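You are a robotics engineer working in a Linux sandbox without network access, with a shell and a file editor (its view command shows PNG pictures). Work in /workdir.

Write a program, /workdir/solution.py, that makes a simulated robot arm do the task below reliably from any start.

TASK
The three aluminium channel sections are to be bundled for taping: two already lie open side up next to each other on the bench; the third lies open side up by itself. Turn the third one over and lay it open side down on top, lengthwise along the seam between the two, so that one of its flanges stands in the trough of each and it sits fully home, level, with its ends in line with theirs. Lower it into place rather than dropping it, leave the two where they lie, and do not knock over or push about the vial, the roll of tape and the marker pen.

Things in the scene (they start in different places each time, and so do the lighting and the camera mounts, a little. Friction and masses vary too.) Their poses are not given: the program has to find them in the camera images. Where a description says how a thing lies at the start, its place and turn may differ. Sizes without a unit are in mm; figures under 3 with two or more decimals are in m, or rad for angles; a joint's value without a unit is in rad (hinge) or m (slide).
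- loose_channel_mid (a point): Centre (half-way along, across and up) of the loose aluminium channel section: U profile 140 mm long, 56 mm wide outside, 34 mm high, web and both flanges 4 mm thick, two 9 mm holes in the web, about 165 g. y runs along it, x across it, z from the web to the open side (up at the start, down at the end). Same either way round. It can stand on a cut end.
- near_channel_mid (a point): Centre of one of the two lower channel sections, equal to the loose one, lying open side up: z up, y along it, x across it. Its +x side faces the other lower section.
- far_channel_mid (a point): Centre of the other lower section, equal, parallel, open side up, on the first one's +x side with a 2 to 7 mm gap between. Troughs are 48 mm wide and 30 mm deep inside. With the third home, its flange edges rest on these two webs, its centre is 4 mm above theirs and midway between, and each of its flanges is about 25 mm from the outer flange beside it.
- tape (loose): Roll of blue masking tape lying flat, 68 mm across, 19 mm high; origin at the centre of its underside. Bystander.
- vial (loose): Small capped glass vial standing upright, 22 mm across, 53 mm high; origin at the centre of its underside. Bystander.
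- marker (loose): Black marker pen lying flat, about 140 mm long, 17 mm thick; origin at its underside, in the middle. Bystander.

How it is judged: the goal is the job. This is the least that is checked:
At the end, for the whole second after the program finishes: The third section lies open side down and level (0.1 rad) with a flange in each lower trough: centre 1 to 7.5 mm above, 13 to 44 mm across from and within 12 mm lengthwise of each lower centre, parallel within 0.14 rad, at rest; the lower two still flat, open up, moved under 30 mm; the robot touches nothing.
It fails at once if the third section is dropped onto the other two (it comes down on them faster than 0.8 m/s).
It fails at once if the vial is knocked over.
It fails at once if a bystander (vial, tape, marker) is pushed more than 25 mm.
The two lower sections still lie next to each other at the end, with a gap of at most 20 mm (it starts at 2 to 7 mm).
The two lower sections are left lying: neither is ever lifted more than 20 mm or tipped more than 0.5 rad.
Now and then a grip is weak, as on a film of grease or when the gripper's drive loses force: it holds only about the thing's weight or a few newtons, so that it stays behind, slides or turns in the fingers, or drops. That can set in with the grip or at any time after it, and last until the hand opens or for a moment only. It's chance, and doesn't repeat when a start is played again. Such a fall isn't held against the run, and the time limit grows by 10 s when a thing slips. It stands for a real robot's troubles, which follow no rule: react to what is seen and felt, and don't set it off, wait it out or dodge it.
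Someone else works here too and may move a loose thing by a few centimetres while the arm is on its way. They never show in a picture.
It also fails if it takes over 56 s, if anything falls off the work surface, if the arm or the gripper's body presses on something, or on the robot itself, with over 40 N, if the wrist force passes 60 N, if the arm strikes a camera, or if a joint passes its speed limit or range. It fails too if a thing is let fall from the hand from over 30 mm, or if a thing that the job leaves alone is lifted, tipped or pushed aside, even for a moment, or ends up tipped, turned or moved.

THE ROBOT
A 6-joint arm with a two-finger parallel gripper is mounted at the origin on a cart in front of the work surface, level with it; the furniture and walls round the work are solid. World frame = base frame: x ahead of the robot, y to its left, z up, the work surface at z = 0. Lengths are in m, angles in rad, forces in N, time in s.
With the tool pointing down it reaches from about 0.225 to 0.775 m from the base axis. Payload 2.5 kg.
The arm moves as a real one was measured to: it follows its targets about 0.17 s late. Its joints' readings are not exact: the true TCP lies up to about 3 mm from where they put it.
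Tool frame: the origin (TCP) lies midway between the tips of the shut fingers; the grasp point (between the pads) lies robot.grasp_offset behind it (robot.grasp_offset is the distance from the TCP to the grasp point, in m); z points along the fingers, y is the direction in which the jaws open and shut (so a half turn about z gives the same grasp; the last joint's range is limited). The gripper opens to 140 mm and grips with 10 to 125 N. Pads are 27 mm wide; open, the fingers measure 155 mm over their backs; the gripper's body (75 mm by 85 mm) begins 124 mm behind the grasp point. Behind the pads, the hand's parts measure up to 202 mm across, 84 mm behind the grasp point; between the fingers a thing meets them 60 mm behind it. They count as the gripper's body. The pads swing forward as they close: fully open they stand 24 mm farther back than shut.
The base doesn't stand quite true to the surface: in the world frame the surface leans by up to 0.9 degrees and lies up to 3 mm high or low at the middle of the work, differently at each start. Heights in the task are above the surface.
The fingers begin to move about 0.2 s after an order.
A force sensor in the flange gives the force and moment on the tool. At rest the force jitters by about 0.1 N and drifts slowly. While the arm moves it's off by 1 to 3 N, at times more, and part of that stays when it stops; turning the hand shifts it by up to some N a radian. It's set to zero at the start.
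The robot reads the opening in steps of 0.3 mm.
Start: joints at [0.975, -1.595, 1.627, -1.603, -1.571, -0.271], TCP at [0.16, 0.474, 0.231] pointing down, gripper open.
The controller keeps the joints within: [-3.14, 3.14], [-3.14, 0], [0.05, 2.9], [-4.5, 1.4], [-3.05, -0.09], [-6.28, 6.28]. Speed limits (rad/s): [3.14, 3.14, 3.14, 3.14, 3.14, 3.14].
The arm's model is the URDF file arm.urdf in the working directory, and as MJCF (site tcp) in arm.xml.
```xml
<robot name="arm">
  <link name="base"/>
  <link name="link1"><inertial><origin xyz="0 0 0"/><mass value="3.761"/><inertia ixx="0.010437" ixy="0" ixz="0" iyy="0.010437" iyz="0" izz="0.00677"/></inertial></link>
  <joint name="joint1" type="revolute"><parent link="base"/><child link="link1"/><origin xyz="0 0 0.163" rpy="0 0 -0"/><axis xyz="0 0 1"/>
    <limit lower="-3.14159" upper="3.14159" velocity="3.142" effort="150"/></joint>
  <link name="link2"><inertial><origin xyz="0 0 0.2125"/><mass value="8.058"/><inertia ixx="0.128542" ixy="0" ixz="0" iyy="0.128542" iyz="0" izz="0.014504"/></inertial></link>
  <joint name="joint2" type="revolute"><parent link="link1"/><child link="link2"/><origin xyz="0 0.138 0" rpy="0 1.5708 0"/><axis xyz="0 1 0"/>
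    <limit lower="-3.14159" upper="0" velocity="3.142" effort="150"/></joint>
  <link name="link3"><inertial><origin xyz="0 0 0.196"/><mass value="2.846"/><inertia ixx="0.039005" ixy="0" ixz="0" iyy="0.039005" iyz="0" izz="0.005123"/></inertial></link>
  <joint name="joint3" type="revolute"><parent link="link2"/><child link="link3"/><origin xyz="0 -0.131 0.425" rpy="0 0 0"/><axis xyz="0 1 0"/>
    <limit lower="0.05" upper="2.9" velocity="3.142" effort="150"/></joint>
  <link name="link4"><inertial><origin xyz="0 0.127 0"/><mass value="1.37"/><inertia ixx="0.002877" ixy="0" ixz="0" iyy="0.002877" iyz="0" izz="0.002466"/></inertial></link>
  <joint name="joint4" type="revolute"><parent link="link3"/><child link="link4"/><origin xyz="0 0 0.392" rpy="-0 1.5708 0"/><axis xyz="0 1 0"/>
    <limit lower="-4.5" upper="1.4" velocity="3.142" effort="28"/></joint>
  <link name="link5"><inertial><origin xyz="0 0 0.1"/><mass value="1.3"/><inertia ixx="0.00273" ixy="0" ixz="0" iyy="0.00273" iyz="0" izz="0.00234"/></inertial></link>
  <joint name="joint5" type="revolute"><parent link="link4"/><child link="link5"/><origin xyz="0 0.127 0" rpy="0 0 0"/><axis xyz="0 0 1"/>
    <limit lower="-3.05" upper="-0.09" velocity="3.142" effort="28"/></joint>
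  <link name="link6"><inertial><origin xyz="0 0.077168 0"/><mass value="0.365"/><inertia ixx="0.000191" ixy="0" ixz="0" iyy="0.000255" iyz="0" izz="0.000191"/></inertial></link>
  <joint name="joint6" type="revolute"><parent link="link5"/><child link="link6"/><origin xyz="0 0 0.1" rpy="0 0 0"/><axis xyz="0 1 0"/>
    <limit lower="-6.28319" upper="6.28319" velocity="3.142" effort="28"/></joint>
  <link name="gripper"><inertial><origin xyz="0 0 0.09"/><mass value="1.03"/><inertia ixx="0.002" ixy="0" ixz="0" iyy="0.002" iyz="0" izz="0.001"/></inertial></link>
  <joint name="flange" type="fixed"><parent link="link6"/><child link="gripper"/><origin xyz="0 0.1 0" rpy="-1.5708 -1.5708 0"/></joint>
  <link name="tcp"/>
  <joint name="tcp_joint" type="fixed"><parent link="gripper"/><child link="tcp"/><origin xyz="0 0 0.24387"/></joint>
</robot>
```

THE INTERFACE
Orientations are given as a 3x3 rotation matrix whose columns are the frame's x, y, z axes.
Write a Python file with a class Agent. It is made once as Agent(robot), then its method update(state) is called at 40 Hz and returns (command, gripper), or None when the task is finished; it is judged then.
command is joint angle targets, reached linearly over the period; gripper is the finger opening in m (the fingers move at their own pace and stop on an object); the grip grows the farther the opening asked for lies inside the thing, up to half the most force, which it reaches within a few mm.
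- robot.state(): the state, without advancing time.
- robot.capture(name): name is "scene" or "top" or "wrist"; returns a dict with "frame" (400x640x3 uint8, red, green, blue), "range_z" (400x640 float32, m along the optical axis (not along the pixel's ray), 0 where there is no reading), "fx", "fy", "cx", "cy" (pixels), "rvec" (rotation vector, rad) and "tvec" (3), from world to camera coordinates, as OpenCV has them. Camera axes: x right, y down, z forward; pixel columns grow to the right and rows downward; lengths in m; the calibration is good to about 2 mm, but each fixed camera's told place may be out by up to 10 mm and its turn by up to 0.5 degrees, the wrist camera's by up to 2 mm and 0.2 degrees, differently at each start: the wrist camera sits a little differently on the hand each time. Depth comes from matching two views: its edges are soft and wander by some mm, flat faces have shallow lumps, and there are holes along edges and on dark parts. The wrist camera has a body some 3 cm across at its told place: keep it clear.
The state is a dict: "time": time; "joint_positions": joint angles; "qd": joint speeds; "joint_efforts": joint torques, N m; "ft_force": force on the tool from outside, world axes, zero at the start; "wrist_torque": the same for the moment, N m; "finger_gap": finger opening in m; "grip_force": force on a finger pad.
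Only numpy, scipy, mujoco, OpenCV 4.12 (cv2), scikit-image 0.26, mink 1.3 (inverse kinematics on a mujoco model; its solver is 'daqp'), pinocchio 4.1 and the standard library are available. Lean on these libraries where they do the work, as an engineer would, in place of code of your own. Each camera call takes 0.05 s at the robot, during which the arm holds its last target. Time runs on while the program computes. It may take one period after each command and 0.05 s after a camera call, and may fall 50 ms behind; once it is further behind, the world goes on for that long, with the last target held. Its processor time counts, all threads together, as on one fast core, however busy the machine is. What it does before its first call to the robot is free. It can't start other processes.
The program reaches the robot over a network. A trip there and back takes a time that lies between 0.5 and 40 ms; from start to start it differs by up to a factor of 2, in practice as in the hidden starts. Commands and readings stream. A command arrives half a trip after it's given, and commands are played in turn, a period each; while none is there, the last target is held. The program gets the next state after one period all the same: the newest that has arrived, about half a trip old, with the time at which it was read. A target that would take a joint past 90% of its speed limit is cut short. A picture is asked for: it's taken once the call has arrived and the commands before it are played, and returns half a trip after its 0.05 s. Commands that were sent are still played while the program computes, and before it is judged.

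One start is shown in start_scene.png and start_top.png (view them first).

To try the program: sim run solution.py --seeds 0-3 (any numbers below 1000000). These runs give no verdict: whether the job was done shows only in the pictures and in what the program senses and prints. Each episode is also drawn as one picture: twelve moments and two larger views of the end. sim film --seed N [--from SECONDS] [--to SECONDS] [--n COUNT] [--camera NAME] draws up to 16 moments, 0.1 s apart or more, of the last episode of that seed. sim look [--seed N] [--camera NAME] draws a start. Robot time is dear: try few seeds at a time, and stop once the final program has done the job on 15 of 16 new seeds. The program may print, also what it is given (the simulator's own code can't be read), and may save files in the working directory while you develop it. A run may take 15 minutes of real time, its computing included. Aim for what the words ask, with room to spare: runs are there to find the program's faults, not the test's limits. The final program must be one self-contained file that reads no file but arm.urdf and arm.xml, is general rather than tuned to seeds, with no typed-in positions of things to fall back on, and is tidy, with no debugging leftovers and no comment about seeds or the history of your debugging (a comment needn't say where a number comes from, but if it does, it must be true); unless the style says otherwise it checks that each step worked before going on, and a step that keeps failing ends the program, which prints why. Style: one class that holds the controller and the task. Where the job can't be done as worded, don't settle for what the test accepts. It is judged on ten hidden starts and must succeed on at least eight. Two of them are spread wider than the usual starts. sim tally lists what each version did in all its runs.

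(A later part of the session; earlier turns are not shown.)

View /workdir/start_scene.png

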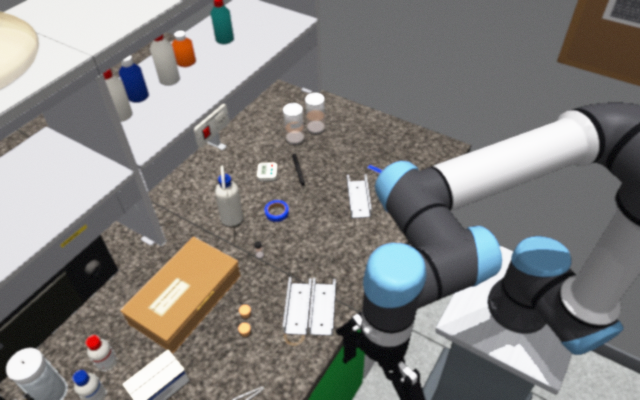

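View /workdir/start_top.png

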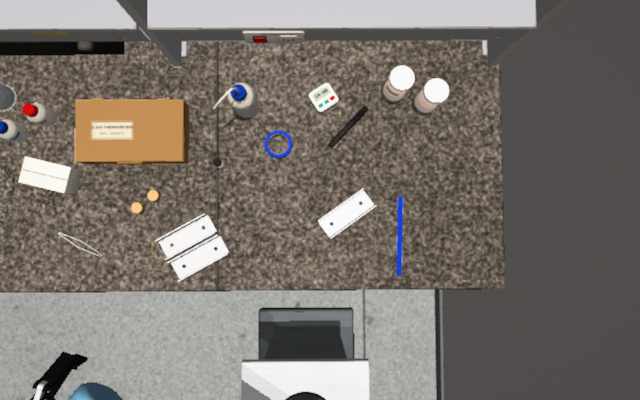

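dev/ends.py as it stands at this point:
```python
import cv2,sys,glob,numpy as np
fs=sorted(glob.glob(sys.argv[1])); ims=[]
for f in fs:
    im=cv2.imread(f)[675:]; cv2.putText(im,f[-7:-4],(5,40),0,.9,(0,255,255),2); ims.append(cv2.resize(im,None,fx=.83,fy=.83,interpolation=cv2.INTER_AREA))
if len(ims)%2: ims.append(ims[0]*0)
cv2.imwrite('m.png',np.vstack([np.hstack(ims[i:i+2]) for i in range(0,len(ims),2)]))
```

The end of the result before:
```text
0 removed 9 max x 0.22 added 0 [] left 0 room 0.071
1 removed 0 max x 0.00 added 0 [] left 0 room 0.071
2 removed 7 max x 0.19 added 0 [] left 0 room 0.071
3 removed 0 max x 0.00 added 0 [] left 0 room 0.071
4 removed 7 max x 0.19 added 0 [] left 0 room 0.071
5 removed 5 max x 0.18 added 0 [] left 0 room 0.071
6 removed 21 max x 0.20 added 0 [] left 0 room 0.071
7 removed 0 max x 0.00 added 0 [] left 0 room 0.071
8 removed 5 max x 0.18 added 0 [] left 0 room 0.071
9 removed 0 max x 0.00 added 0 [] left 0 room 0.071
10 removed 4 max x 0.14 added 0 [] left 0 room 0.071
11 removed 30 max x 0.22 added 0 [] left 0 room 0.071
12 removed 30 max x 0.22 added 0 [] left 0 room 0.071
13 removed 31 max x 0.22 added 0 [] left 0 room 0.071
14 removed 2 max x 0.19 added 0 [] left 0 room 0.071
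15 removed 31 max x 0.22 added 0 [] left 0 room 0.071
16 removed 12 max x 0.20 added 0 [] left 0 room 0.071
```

```bash
cd /workdir; sim run solution.py --seeds 109 && sim run solution.py --seeds 200-207 | tee a.txt | grep -v "drawn\|holding\|printed"; python dev/ends.py "pics/$(grep -o 'film_[0-9]*' a.txt | head -1)_*"
```

View /workdir/m.png

```text
seed 109: ran (28.45 s, 0.64 s of it while the program computed)
  peaks (forces smoothed over 0.04 s; joint_speed as a share of its limit): {'wrist_N': 9.63, 'joint_speed': 0.7}
  printed:
    [  7.5 s] holding the channel, to stand it
    [ 11.7 s] felt it come to rest, at +3.1 mm and 0.004 rad
    [ 18.6 s] holding the channel, to seat it
    [ 25.1 s] felt it come to rest, at -0.3 mm and 0.005 rad
    [ 27.1 s] on the pair: +0.9 mm across, -2.1 mm along, 4.0 mm above, tilt 0.007 rad, skew 0.049 rad
    [ 27.1 s] done: the third channel is home
seed 109 drawn, picture: /workdir/pics/film_38_109.png
1 run
seed 200: ran (28.56 s, 0.42 s of it while the program computed)
  peaks (forces smoothed over 0.04 s; joint_speed as a share of its limit): {'wrist_N': 7.85, 'joint_speed': 0.7}
    [ 12.0 s] felt it come to rest, at +1.2 mm and 0.005 rad
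    [ 25.3 s] felt it come to rest, at +0.5 mm and 0.002 rad
    [ 27.2 s] on the pair: -0.8 mm across, -0.0 mm along, 4.0 mm above, tilt 0.007 rad, skew 0.006 rad
    [ 27.2 s] done: the third channel is home
seed 201: ran (28.32 s, 0.53 s of it while the program computed)
  peaks (forces smoothed over 0.04 s; joint_speed as a share of its limit): {'wrist_N': 6.59, 'joint_speed': 0.7}
    [ 11.6 s] felt it come to rest, at +1.4 mm and 0.001 rad
    [ 25.1 s] felt it come to rest, at +0.2 mm and 0.006 rad
    [ 27.0 s] on the pair: -0.2 mm across, +0.1 mm along, 4.1 mm above, tilt 0.003 rad, skew 0.010 rad
    [ 27.0 s] done: the third channel is home
seed 202: ran (29.29 s, 0.39 s of it while the program computed)
  peaks (forces smoothed over 0.04 s; joint_speed as a share of its limit): {'wrist_N': 6.84, 'joint_speed': 0.72}
    [ 12.4 s] felt it come to rest, at +1.5 mm and 0.004 rad
    [ 26.0 s] felt it come to rest, at +0.2 mm and 0.002 rad
    [ 28.0 s] on the pair: -0.2 mm across, +0.4 mm along, 4.1 mm above, tilt 0.006 rad, skew 0.007 rad
    [ 28.0 s] done: the third channel is home
seed 203: ran (28.28 s, 0.35 s of it while the program computed)
  peaks (forces smoothed over 0.04 s; joint_speed as a share of its limit): {'wrist_N': 5.73, 'joint_speed': 0.69}; upsets: ['loose_channel was moved 23 mm at 3.5 s']
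    [ 11.9 s] felt it come to rest, at +1.2 mm and 0.003 rad
    [ 25.1 s] felt it come to rest, at +0.1 mm and 0.001 rad
    [ 27.0 s] on the pair: +0.4 mm across, +0.2 mm along, 4.2 mm above, tilt 0.012 rad, skew 0.005 rad
    [ 27.0 s] done: the third channel is home
seed 204: ran (28.02 s, 0.42 s of it while the program computed)
  peaks (forces smoothed over 0.04 s; joint_speed as a share of its limit): {'wrist_N': 7.06, 'joint_speed': 0.7}
    [ 11.6 s] felt it come to rest, at +1.4 mm and 0.004 rad
    [ 24.8 s] felt it come to rest, at +0.2 mm and 0.003 rad
    [ 26.7 s] on the pair: -1.7 mm across, -0.5 mm along, 4.2 mm above, tilt 0.013 rad, skew 0.002 rad
    [ 26.7 s] done: the third channel is home
seed 205: ran (29.0 s, 0.44 s of it while the program computed)
  peaks (forces smoothed over 0.04 s; joint_speed as a share of its limit): {'wrist_N': 8.22, 'joint_speed': 0.68}; upsets: ['loose_channel was moved 21 mm at 1.3 s']
    [ 11.9 s] felt it come to rest, at +0.5 mm and 0.002 rad
    [ 25.8 s] felt it come to rest, at -0.6 mm and 0.003 rad
    [ 27.7 s] on the pair: -0.6 mm across, -0.0 mm along, 3.8 mm above, tilt 0.003 rad, skew 0.010 rad
    [ 27.7 s] done: the third channel is home
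seed 206: ran (29.57 s, 0.42 s of it while the program computed)
  peaks (forces smoothed over 0.04 s; joint_speed as a share of its limit): {'wrist_N': 6.85, 'joint_speed': 0.7}; upsets: ['loose_channel was moved 22 mm at 3.9 s']
    [ 13.2 s] felt it come to rest, at +2.3 mm and 0.005 rad
    [ 26.4 s] felt it come to rest, at +0.2 mm and 0.004 rad
    [ 28.3 s] on the pair: +1.0 mm across, -0.0 mm along, 4.0 mm above, tilt 0.006 rad, skew 0.000 rad
    [ 28.3 s] done: the third channel is home
seed 207: ran (29.97 s, 0.43 s of it while the program computed)
  peaks (forces smoothed over 0.04 s; joint_speed as a share of its limit): {'wrist_N': 8.31, 'joint_speed': 0.7}; upsets: ['loose_channel was moved 16 mm at 1.0 s']
    [ 13.3 s] felt it come to rest, at +1.5 mm and 0.003 rad
    [ 26.7 s] felt it come to rest, at -0.1 mm and 0.003 rad
    [ 28.6 s] on the pair: -0.2 mm across, +0.6 mm along, 4.0 mm above, tilt 0.006 rad, skew 0.003 rad
    [ 28.6 s] done: the third channel is home
8 run
```

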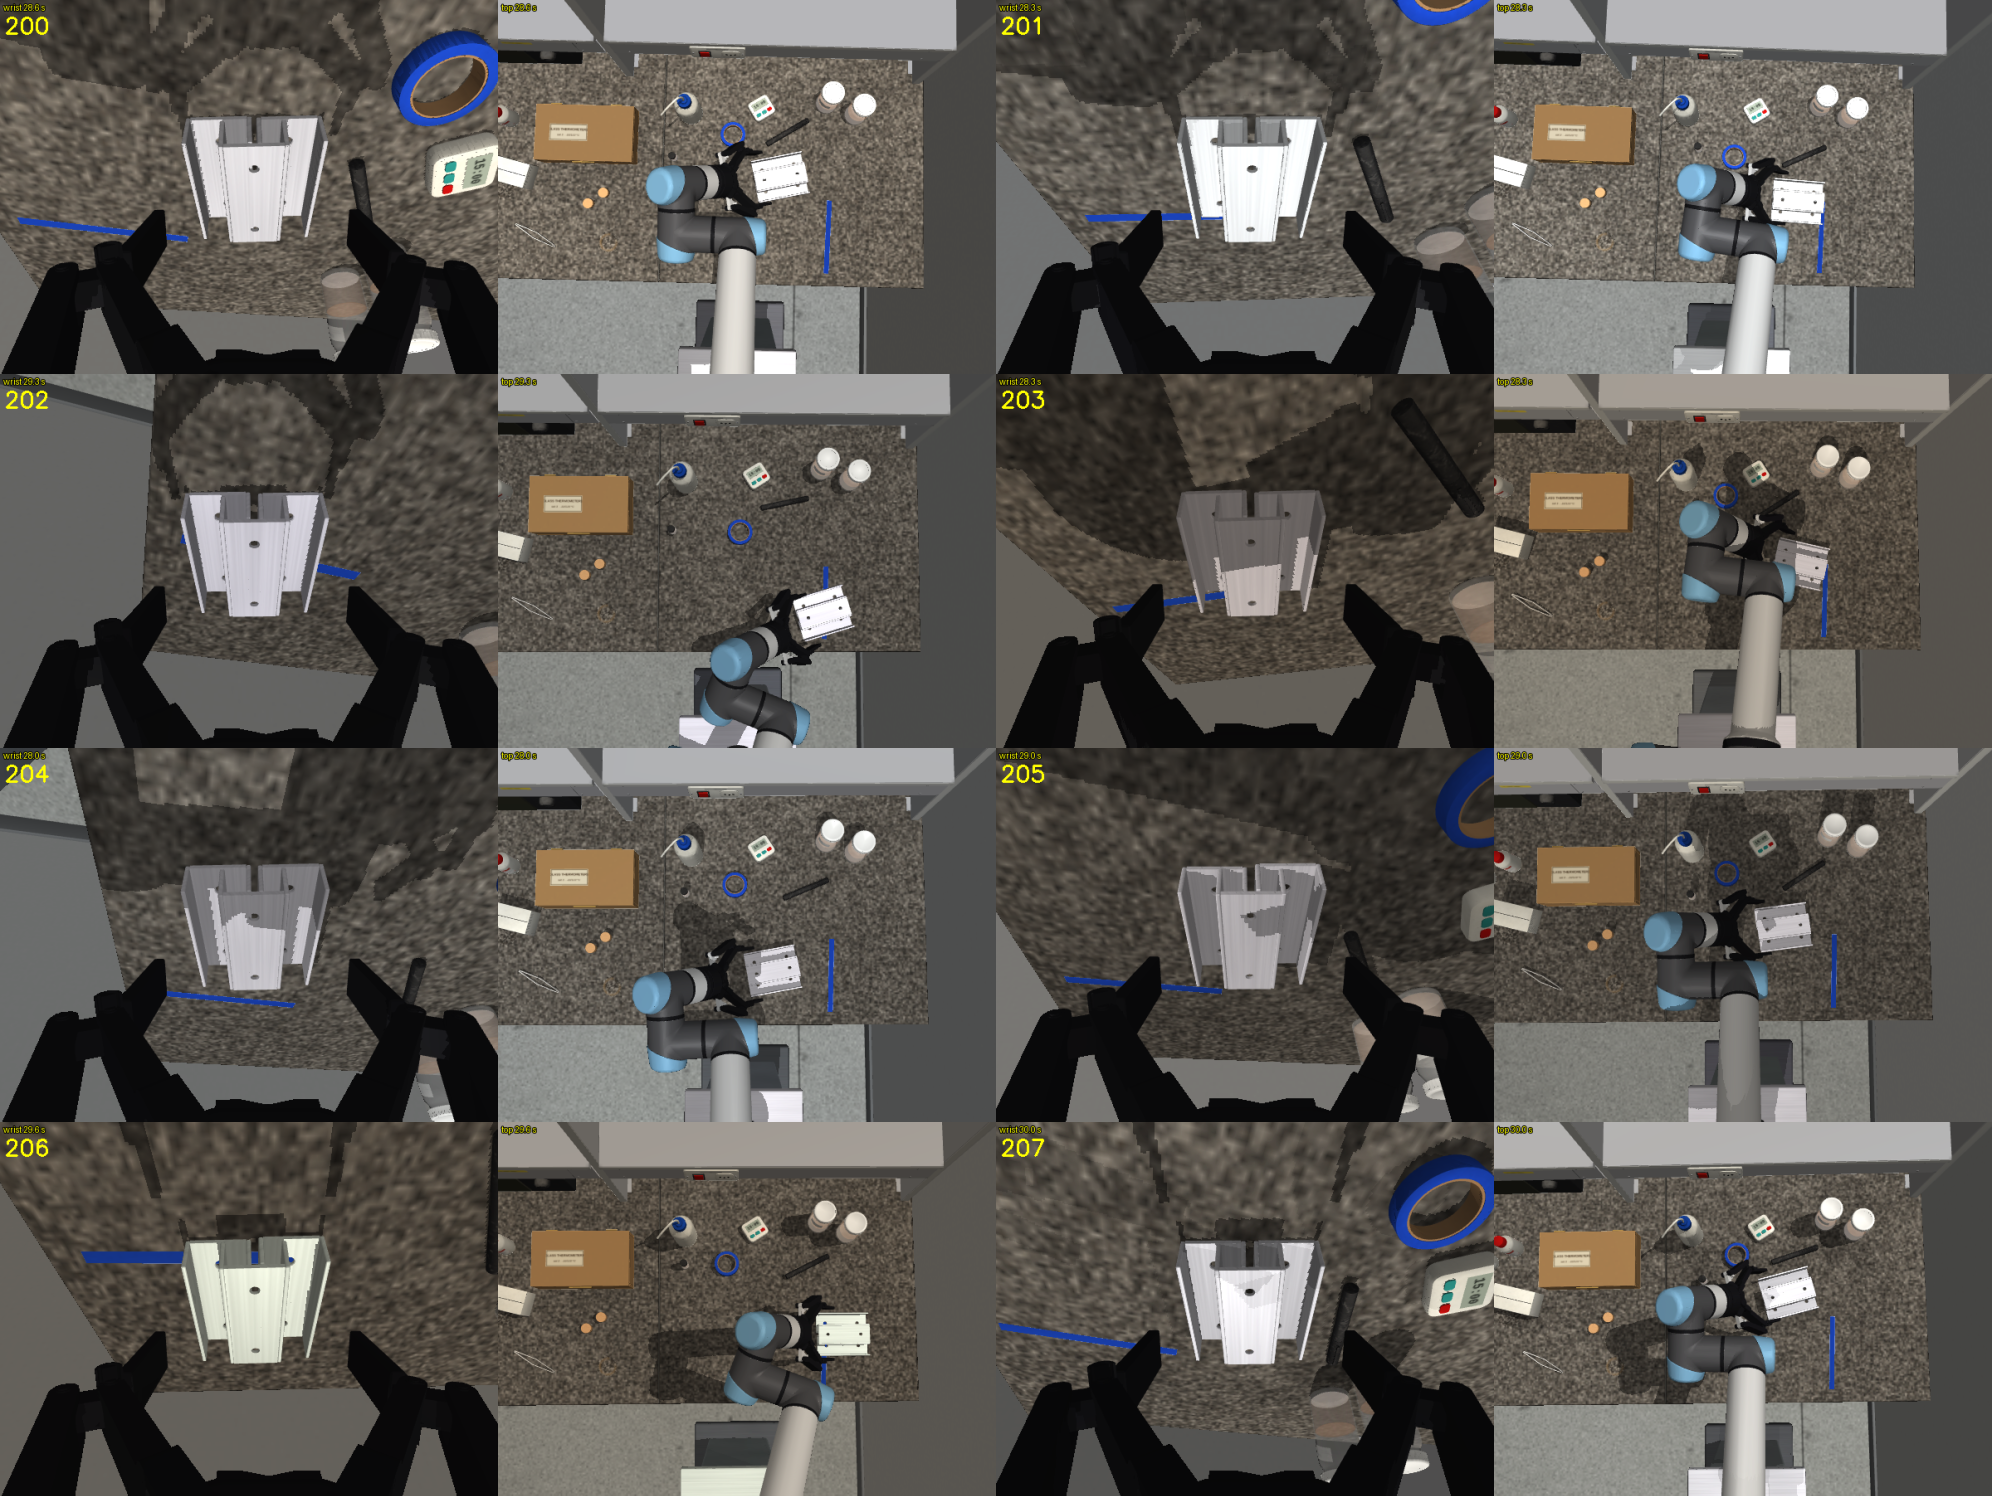

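```bash
cd /workdir; sim run solution.py --seeds 208-215 | tee a.txt | grep -v "drawn\|holding\|printed"; python dev/ends.py "pics/$(grep -o 'film_[0-9]*' a.txt | head -1)_*"; sim tally
```

View /workdir/m.png

```text
seed 208: ran (28.2 s, 0.59 s of it while the program computed)
  peaks (forces smoothed over 0.04 s; joint_speed as a share of its limit): {'wrist_N': 5.7, 'joint_speed': 0.7}
    [ 11.6 s] felt it come to rest, at +1.6 mm and 0.001 rad
    [ 24.9 s] felt it come to rest, at +0.7 mm and 0.002 rad
    [ 26.8 s] on the pair: +1.0 mm across, -0.1 mm along, 4.3 mm above, tilt 0.004 rad, skew 0.004 rad
    [ 26.8 s] done: the third channel is home
seed 209: ran (35.38 s, 1.03 s of it while the program computed)
  peaks (forces smoothed over 0.04 s; joint_speed as a share of its limit): {'wrist_N': 7.24, 'joint_speed': 0.7}
    [  7.0 s] step failed: the channel has left the fingers
    [  9.9 s] found the channel at [ 0.529 -0.042  0.02 ]
    [ 18.9 s] felt it come to rest, at +3.6 mm and 0.001 rad
    [ 32.1 s] felt it come to rest, at -0.1 mm and 0.006 rad
    [ 34.0 s] on the pair: -0.8 mm across, +1.2 mm along, 4.0 mm above, tilt 0.006 rad, skew 0.021 rad
    [ 34.0 s] done: the third channel is home
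seed 210: ran (36.41 s, 1.01 s of it while the program computed)
  peaks (forces smoothed over 0.04 s; joint_speed as a share of its limit): {'wrist_N': 7.88, 'joint_speed': 0.71}; upsets: ['loose_channel was moved 23 mm at 3.3 s']
    [  7.5 s] step failed: the channel has left the fingers
    [ 10.4 s] found the channel at [ 0.37  -0.226  0.021]
    [ 19.8 s] felt it come to rest, at +1.7 mm and 0.002 rad
    [ 33.1 s] felt it come to rest, at -0.9 mm and 0.008 rad
    [ 35.0 s] on the pair: +0.8 mm across, -0.8 mm along, 3.8 mm above, tilt 0.011 rad, skew 0.006 rad
    [ 35.0 s] done: the third channel is home
seed 211: ran (29.12 s, 0.48 s of it while the program computed)
  peaks (forces smoothed over 0.04 s; joint_speed as a share of its limit): {'wrist_N': 7.67, 'joint_speed': 0.7}; upsets: ['loose_channel was moved 22 mm at 3.7 s']
    [ 13.0 s] felt it come to rest, at +1.7 mm and 0.003 rad
    [ 25.9 s] felt it come to rest, at +0.4 mm and 0.003 rad
    [ 27.8 s] on the pair: +0.7 mm across, +0.2 mm along, 4.1 mm above, tilt 0.011 rad, skew 0.016 rad
    [ 27.8 s] done: the third channel is home
seed 212: ran (28.22 s, 0.47 s of it while the program computed)
  peaks (forces smoothed over 0.04 s; joint_speed as a share of its limit): {'wrist_N': 9.41, 'joint_speed': 0.71}
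    [ 11.5 s] felt it come to rest, at +1.9 mm and 0.002 rad
    [ 25.0 s] felt it come to rest, at -0.0 mm and 0.003 rad
    [ 26.9 s] on the pair: -0.7 mm across, -0.3 mm along, 4.0 mm above, tilt 0.008 rad, skew 0.003 rad
    [ 26.9 s] done: the third channel is home
seed 213: ran (27.76 s, 0.66 s of it while the program computed)
  peaks (forces smoothed over 0.04 s; joint_speed as a share of its limit): {'wrist_N': 10.05, 'joint_speed': 0.7}
    [ 11.2 s] felt it come to rest, at +2.6 mm and 0.007 rad
    [ 24.4 s] felt it come to rest, at +0.2 mm and 0.001 rad
    [ 26.4 s] on the pair: +0.1 mm across, -0.0 mm along, 4.2 mm above, tilt 0.003 rad, skew 0.007 rad
    [ 26.4 s] done: the third channel is home
seed 214: ran (28.62 s, 0.28 s of it while the program computed)
  peaks (forces smoothed over 0.04 s; joint_speed as a share of its limit): {'wrist_N': 7.2, 'joint_speed': 0.7}; upsets: ['loose_channel was moved 24 mm at 3.8 s']
    [ 12.3 s] felt it come to rest, at +1.1 mm and 0.005 rad
    [ 25.4 s] felt it come to rest, at +0.2 mm and 0.005 rad
    [ 27.3 s] on the pair: +0.8 mm across, -0.4 mm along, 4.2 mm above, tilt 0.006 rad, skew 0.000 rad
    [ 27.3 s] done: the third channel is home
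seed 215: ran (29.27 s, 0.83 s of it while the program computed)
  peaks (forces smoothed over 0.04 s; joint_speed as a share of its limit): {'wrist_N': 7.16, 'joint_speed': 0.71}; upsets: ['loose_channel was moved 25 mm at 1.5 s']
    [ 13.7 s] felt it come to rest, at +1.9 mm and 0.003 rad
    [ 26.0 s] felt it come to rest, at +0.5 mm and 0.001 rad
    [ 27.9 s] on the pair: +0.6 mm across, +0.3 mm along, 4.2 mm above, tilt 0.009 rad, skew 0.011 rad
    [ 27.9 s] done: the third channel is home
8 run
versions 1-1: 1 runs
version 2, dev/rec.py: 6 runs, on seeds 0-5; peak wrist force 12 N, highest fall 0 mm, largest shift of a thing to be left alone 0 mm
version 3, dev/rec.py: 4 runs, on seeds 1,4,6-7; peak wrist force 11 N, highest fall 0 mm, largest shift of a thing to be left alone 0 mm
version 4, dev/fa.py: 1 runs, on seeds 8; peak wrist force 9 N, highest fall 38 mm, largest shift of a thing to be left alone 0 mm
version 5, dev/fb.py: 1 runs, on seeds 9; peak wrist force 10 N, highest fall 52 mm, largest shift of a thing to be left alone 4 mm
version 6, dev/fb.py: 2 runs, on seeds 9-10; peak wrist force 60 N, highest fall 53 mm, largest shift of a thing to be left alone 33 mm
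version 7, dev/fc.py: 1 runs, on seeds 11; peak wrist force 62 N, highest fall 26 mm, largest shift of a thing to be left alone 0 mm
version 8, dev/wa.py: 2 runs, on seeds 12-13; peak wrist force 8 N, highest fall 28 mm, largest shift of a thing to be left alone 0 mm
version 9, dev/wb.py: 1 runs, on seeds 14; peak wrist force 17 N, highest fall 0 mm, largest shift of a thing to be left alone 118 mm
version 10, dev/wa.py: 1 runs, on seeds 12; peak wrist force 8 N, highest fall 0 mm, largest shift of a thing to be left alone 0 mm
version 11, dev/wb.py: 1 runs, on seeds 14; peak wrist force 10 N, highest fall 5 mm, largest shift of a thing to be left alone 0 mm
version 12, solution.py: 16 runs, on seeds 100-115; peak wrist force 11 N, highest fall 0 mm, largest shift of a thing to be left alone 0 mm
version 13, solution.py as it stands: 17 runs, on seeds 109,200-215; peak wrist force 10 N, highest fall 0 mm, largest shift of a thing to be left alone 0 mm
```

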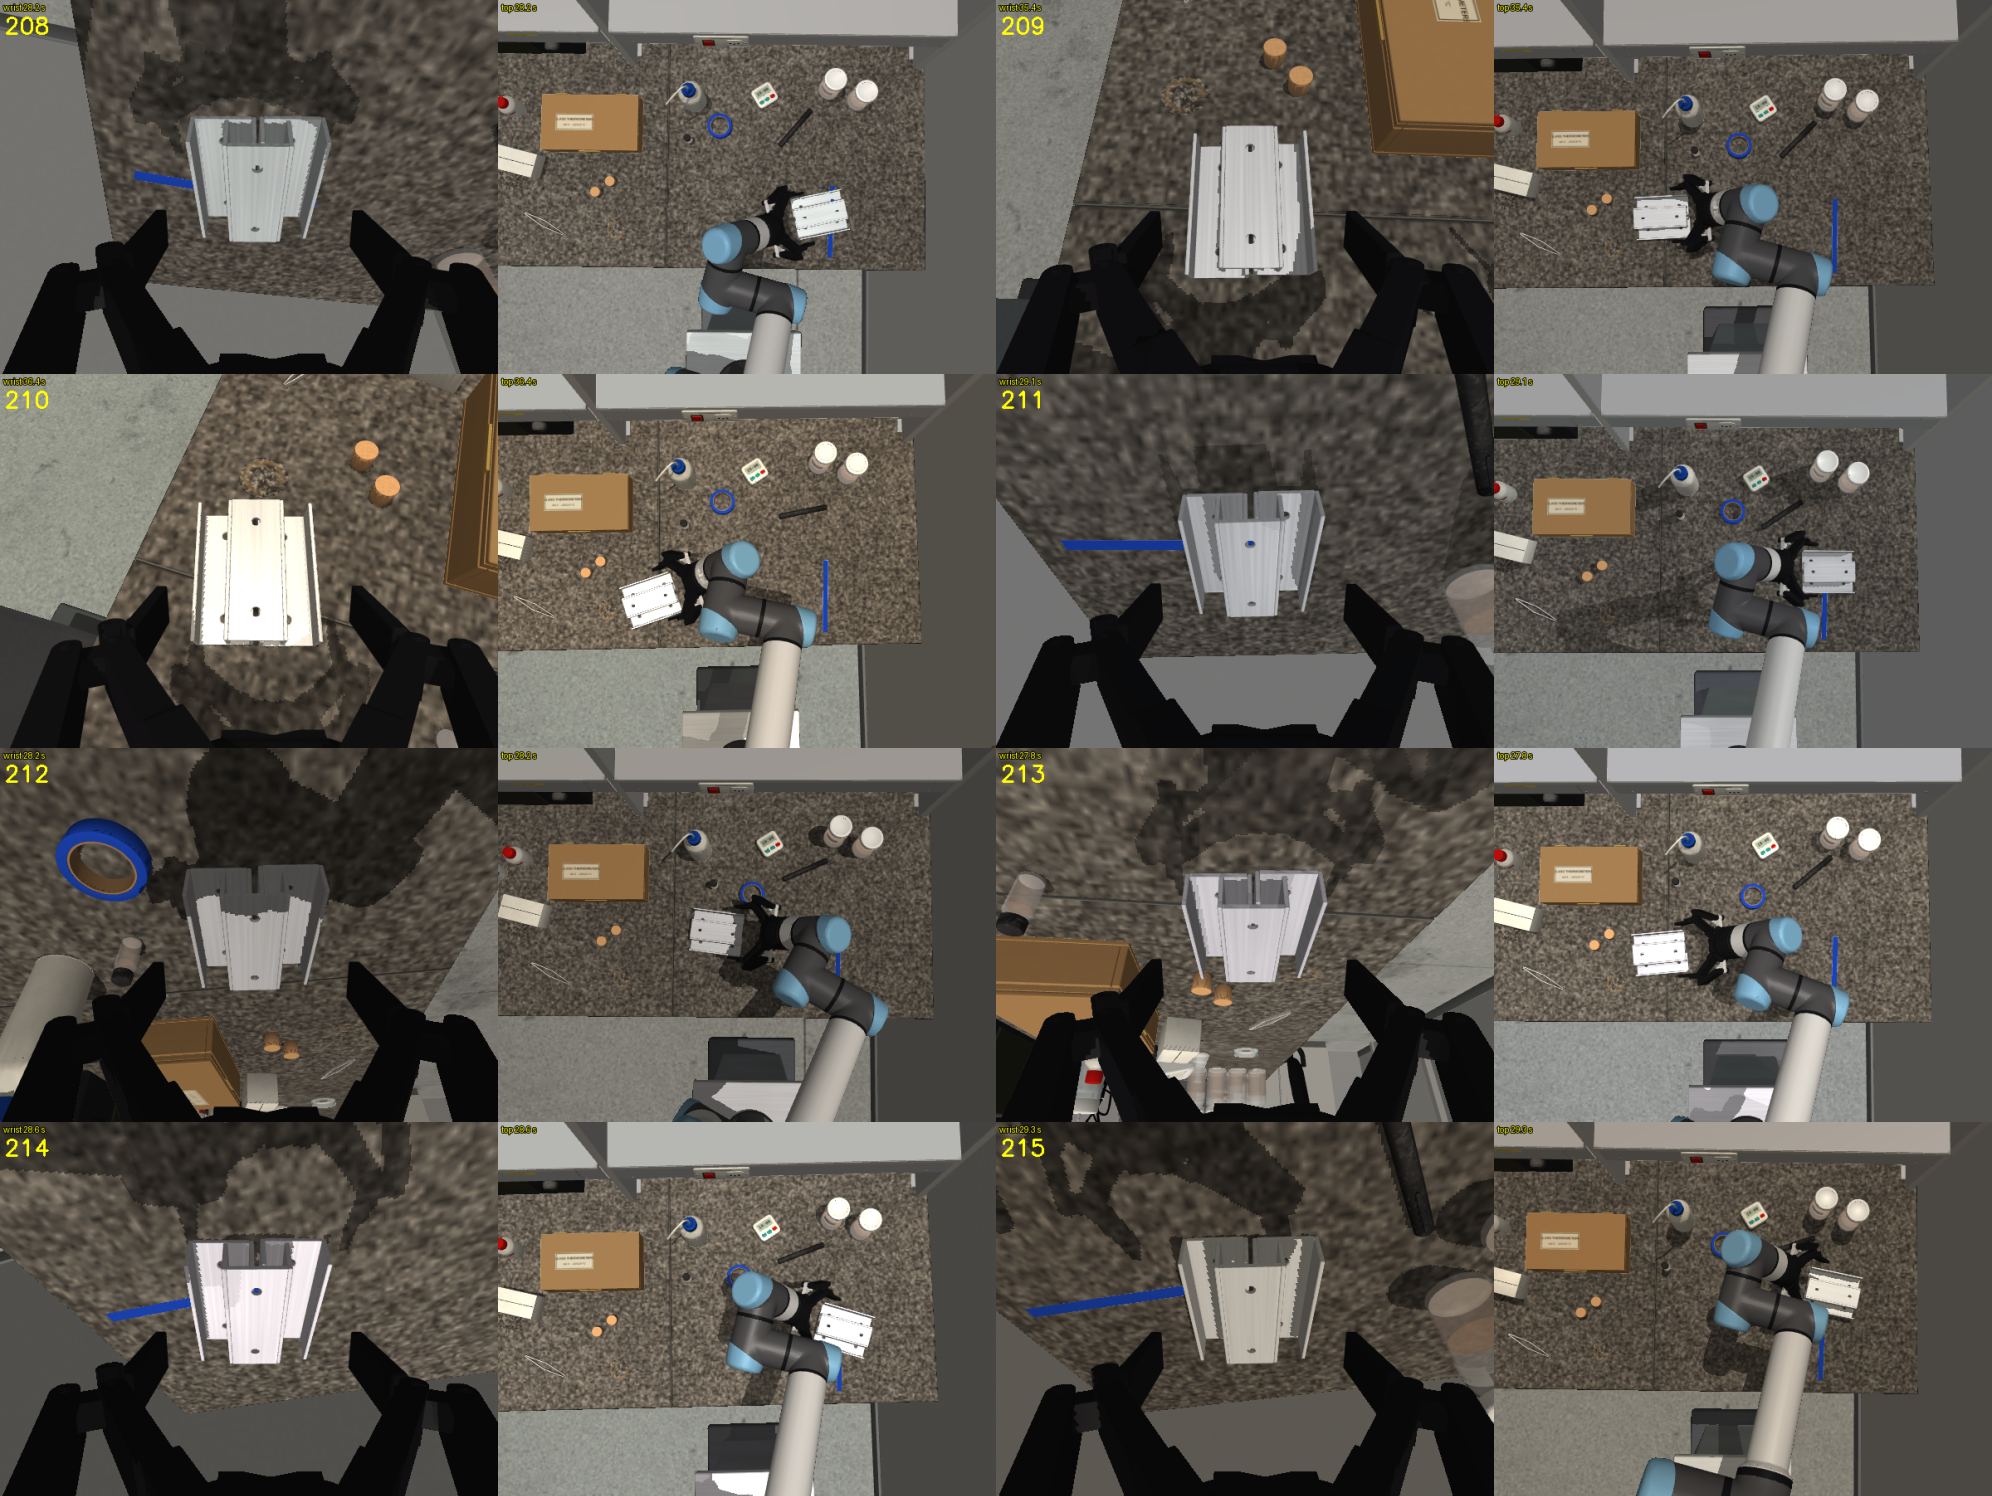

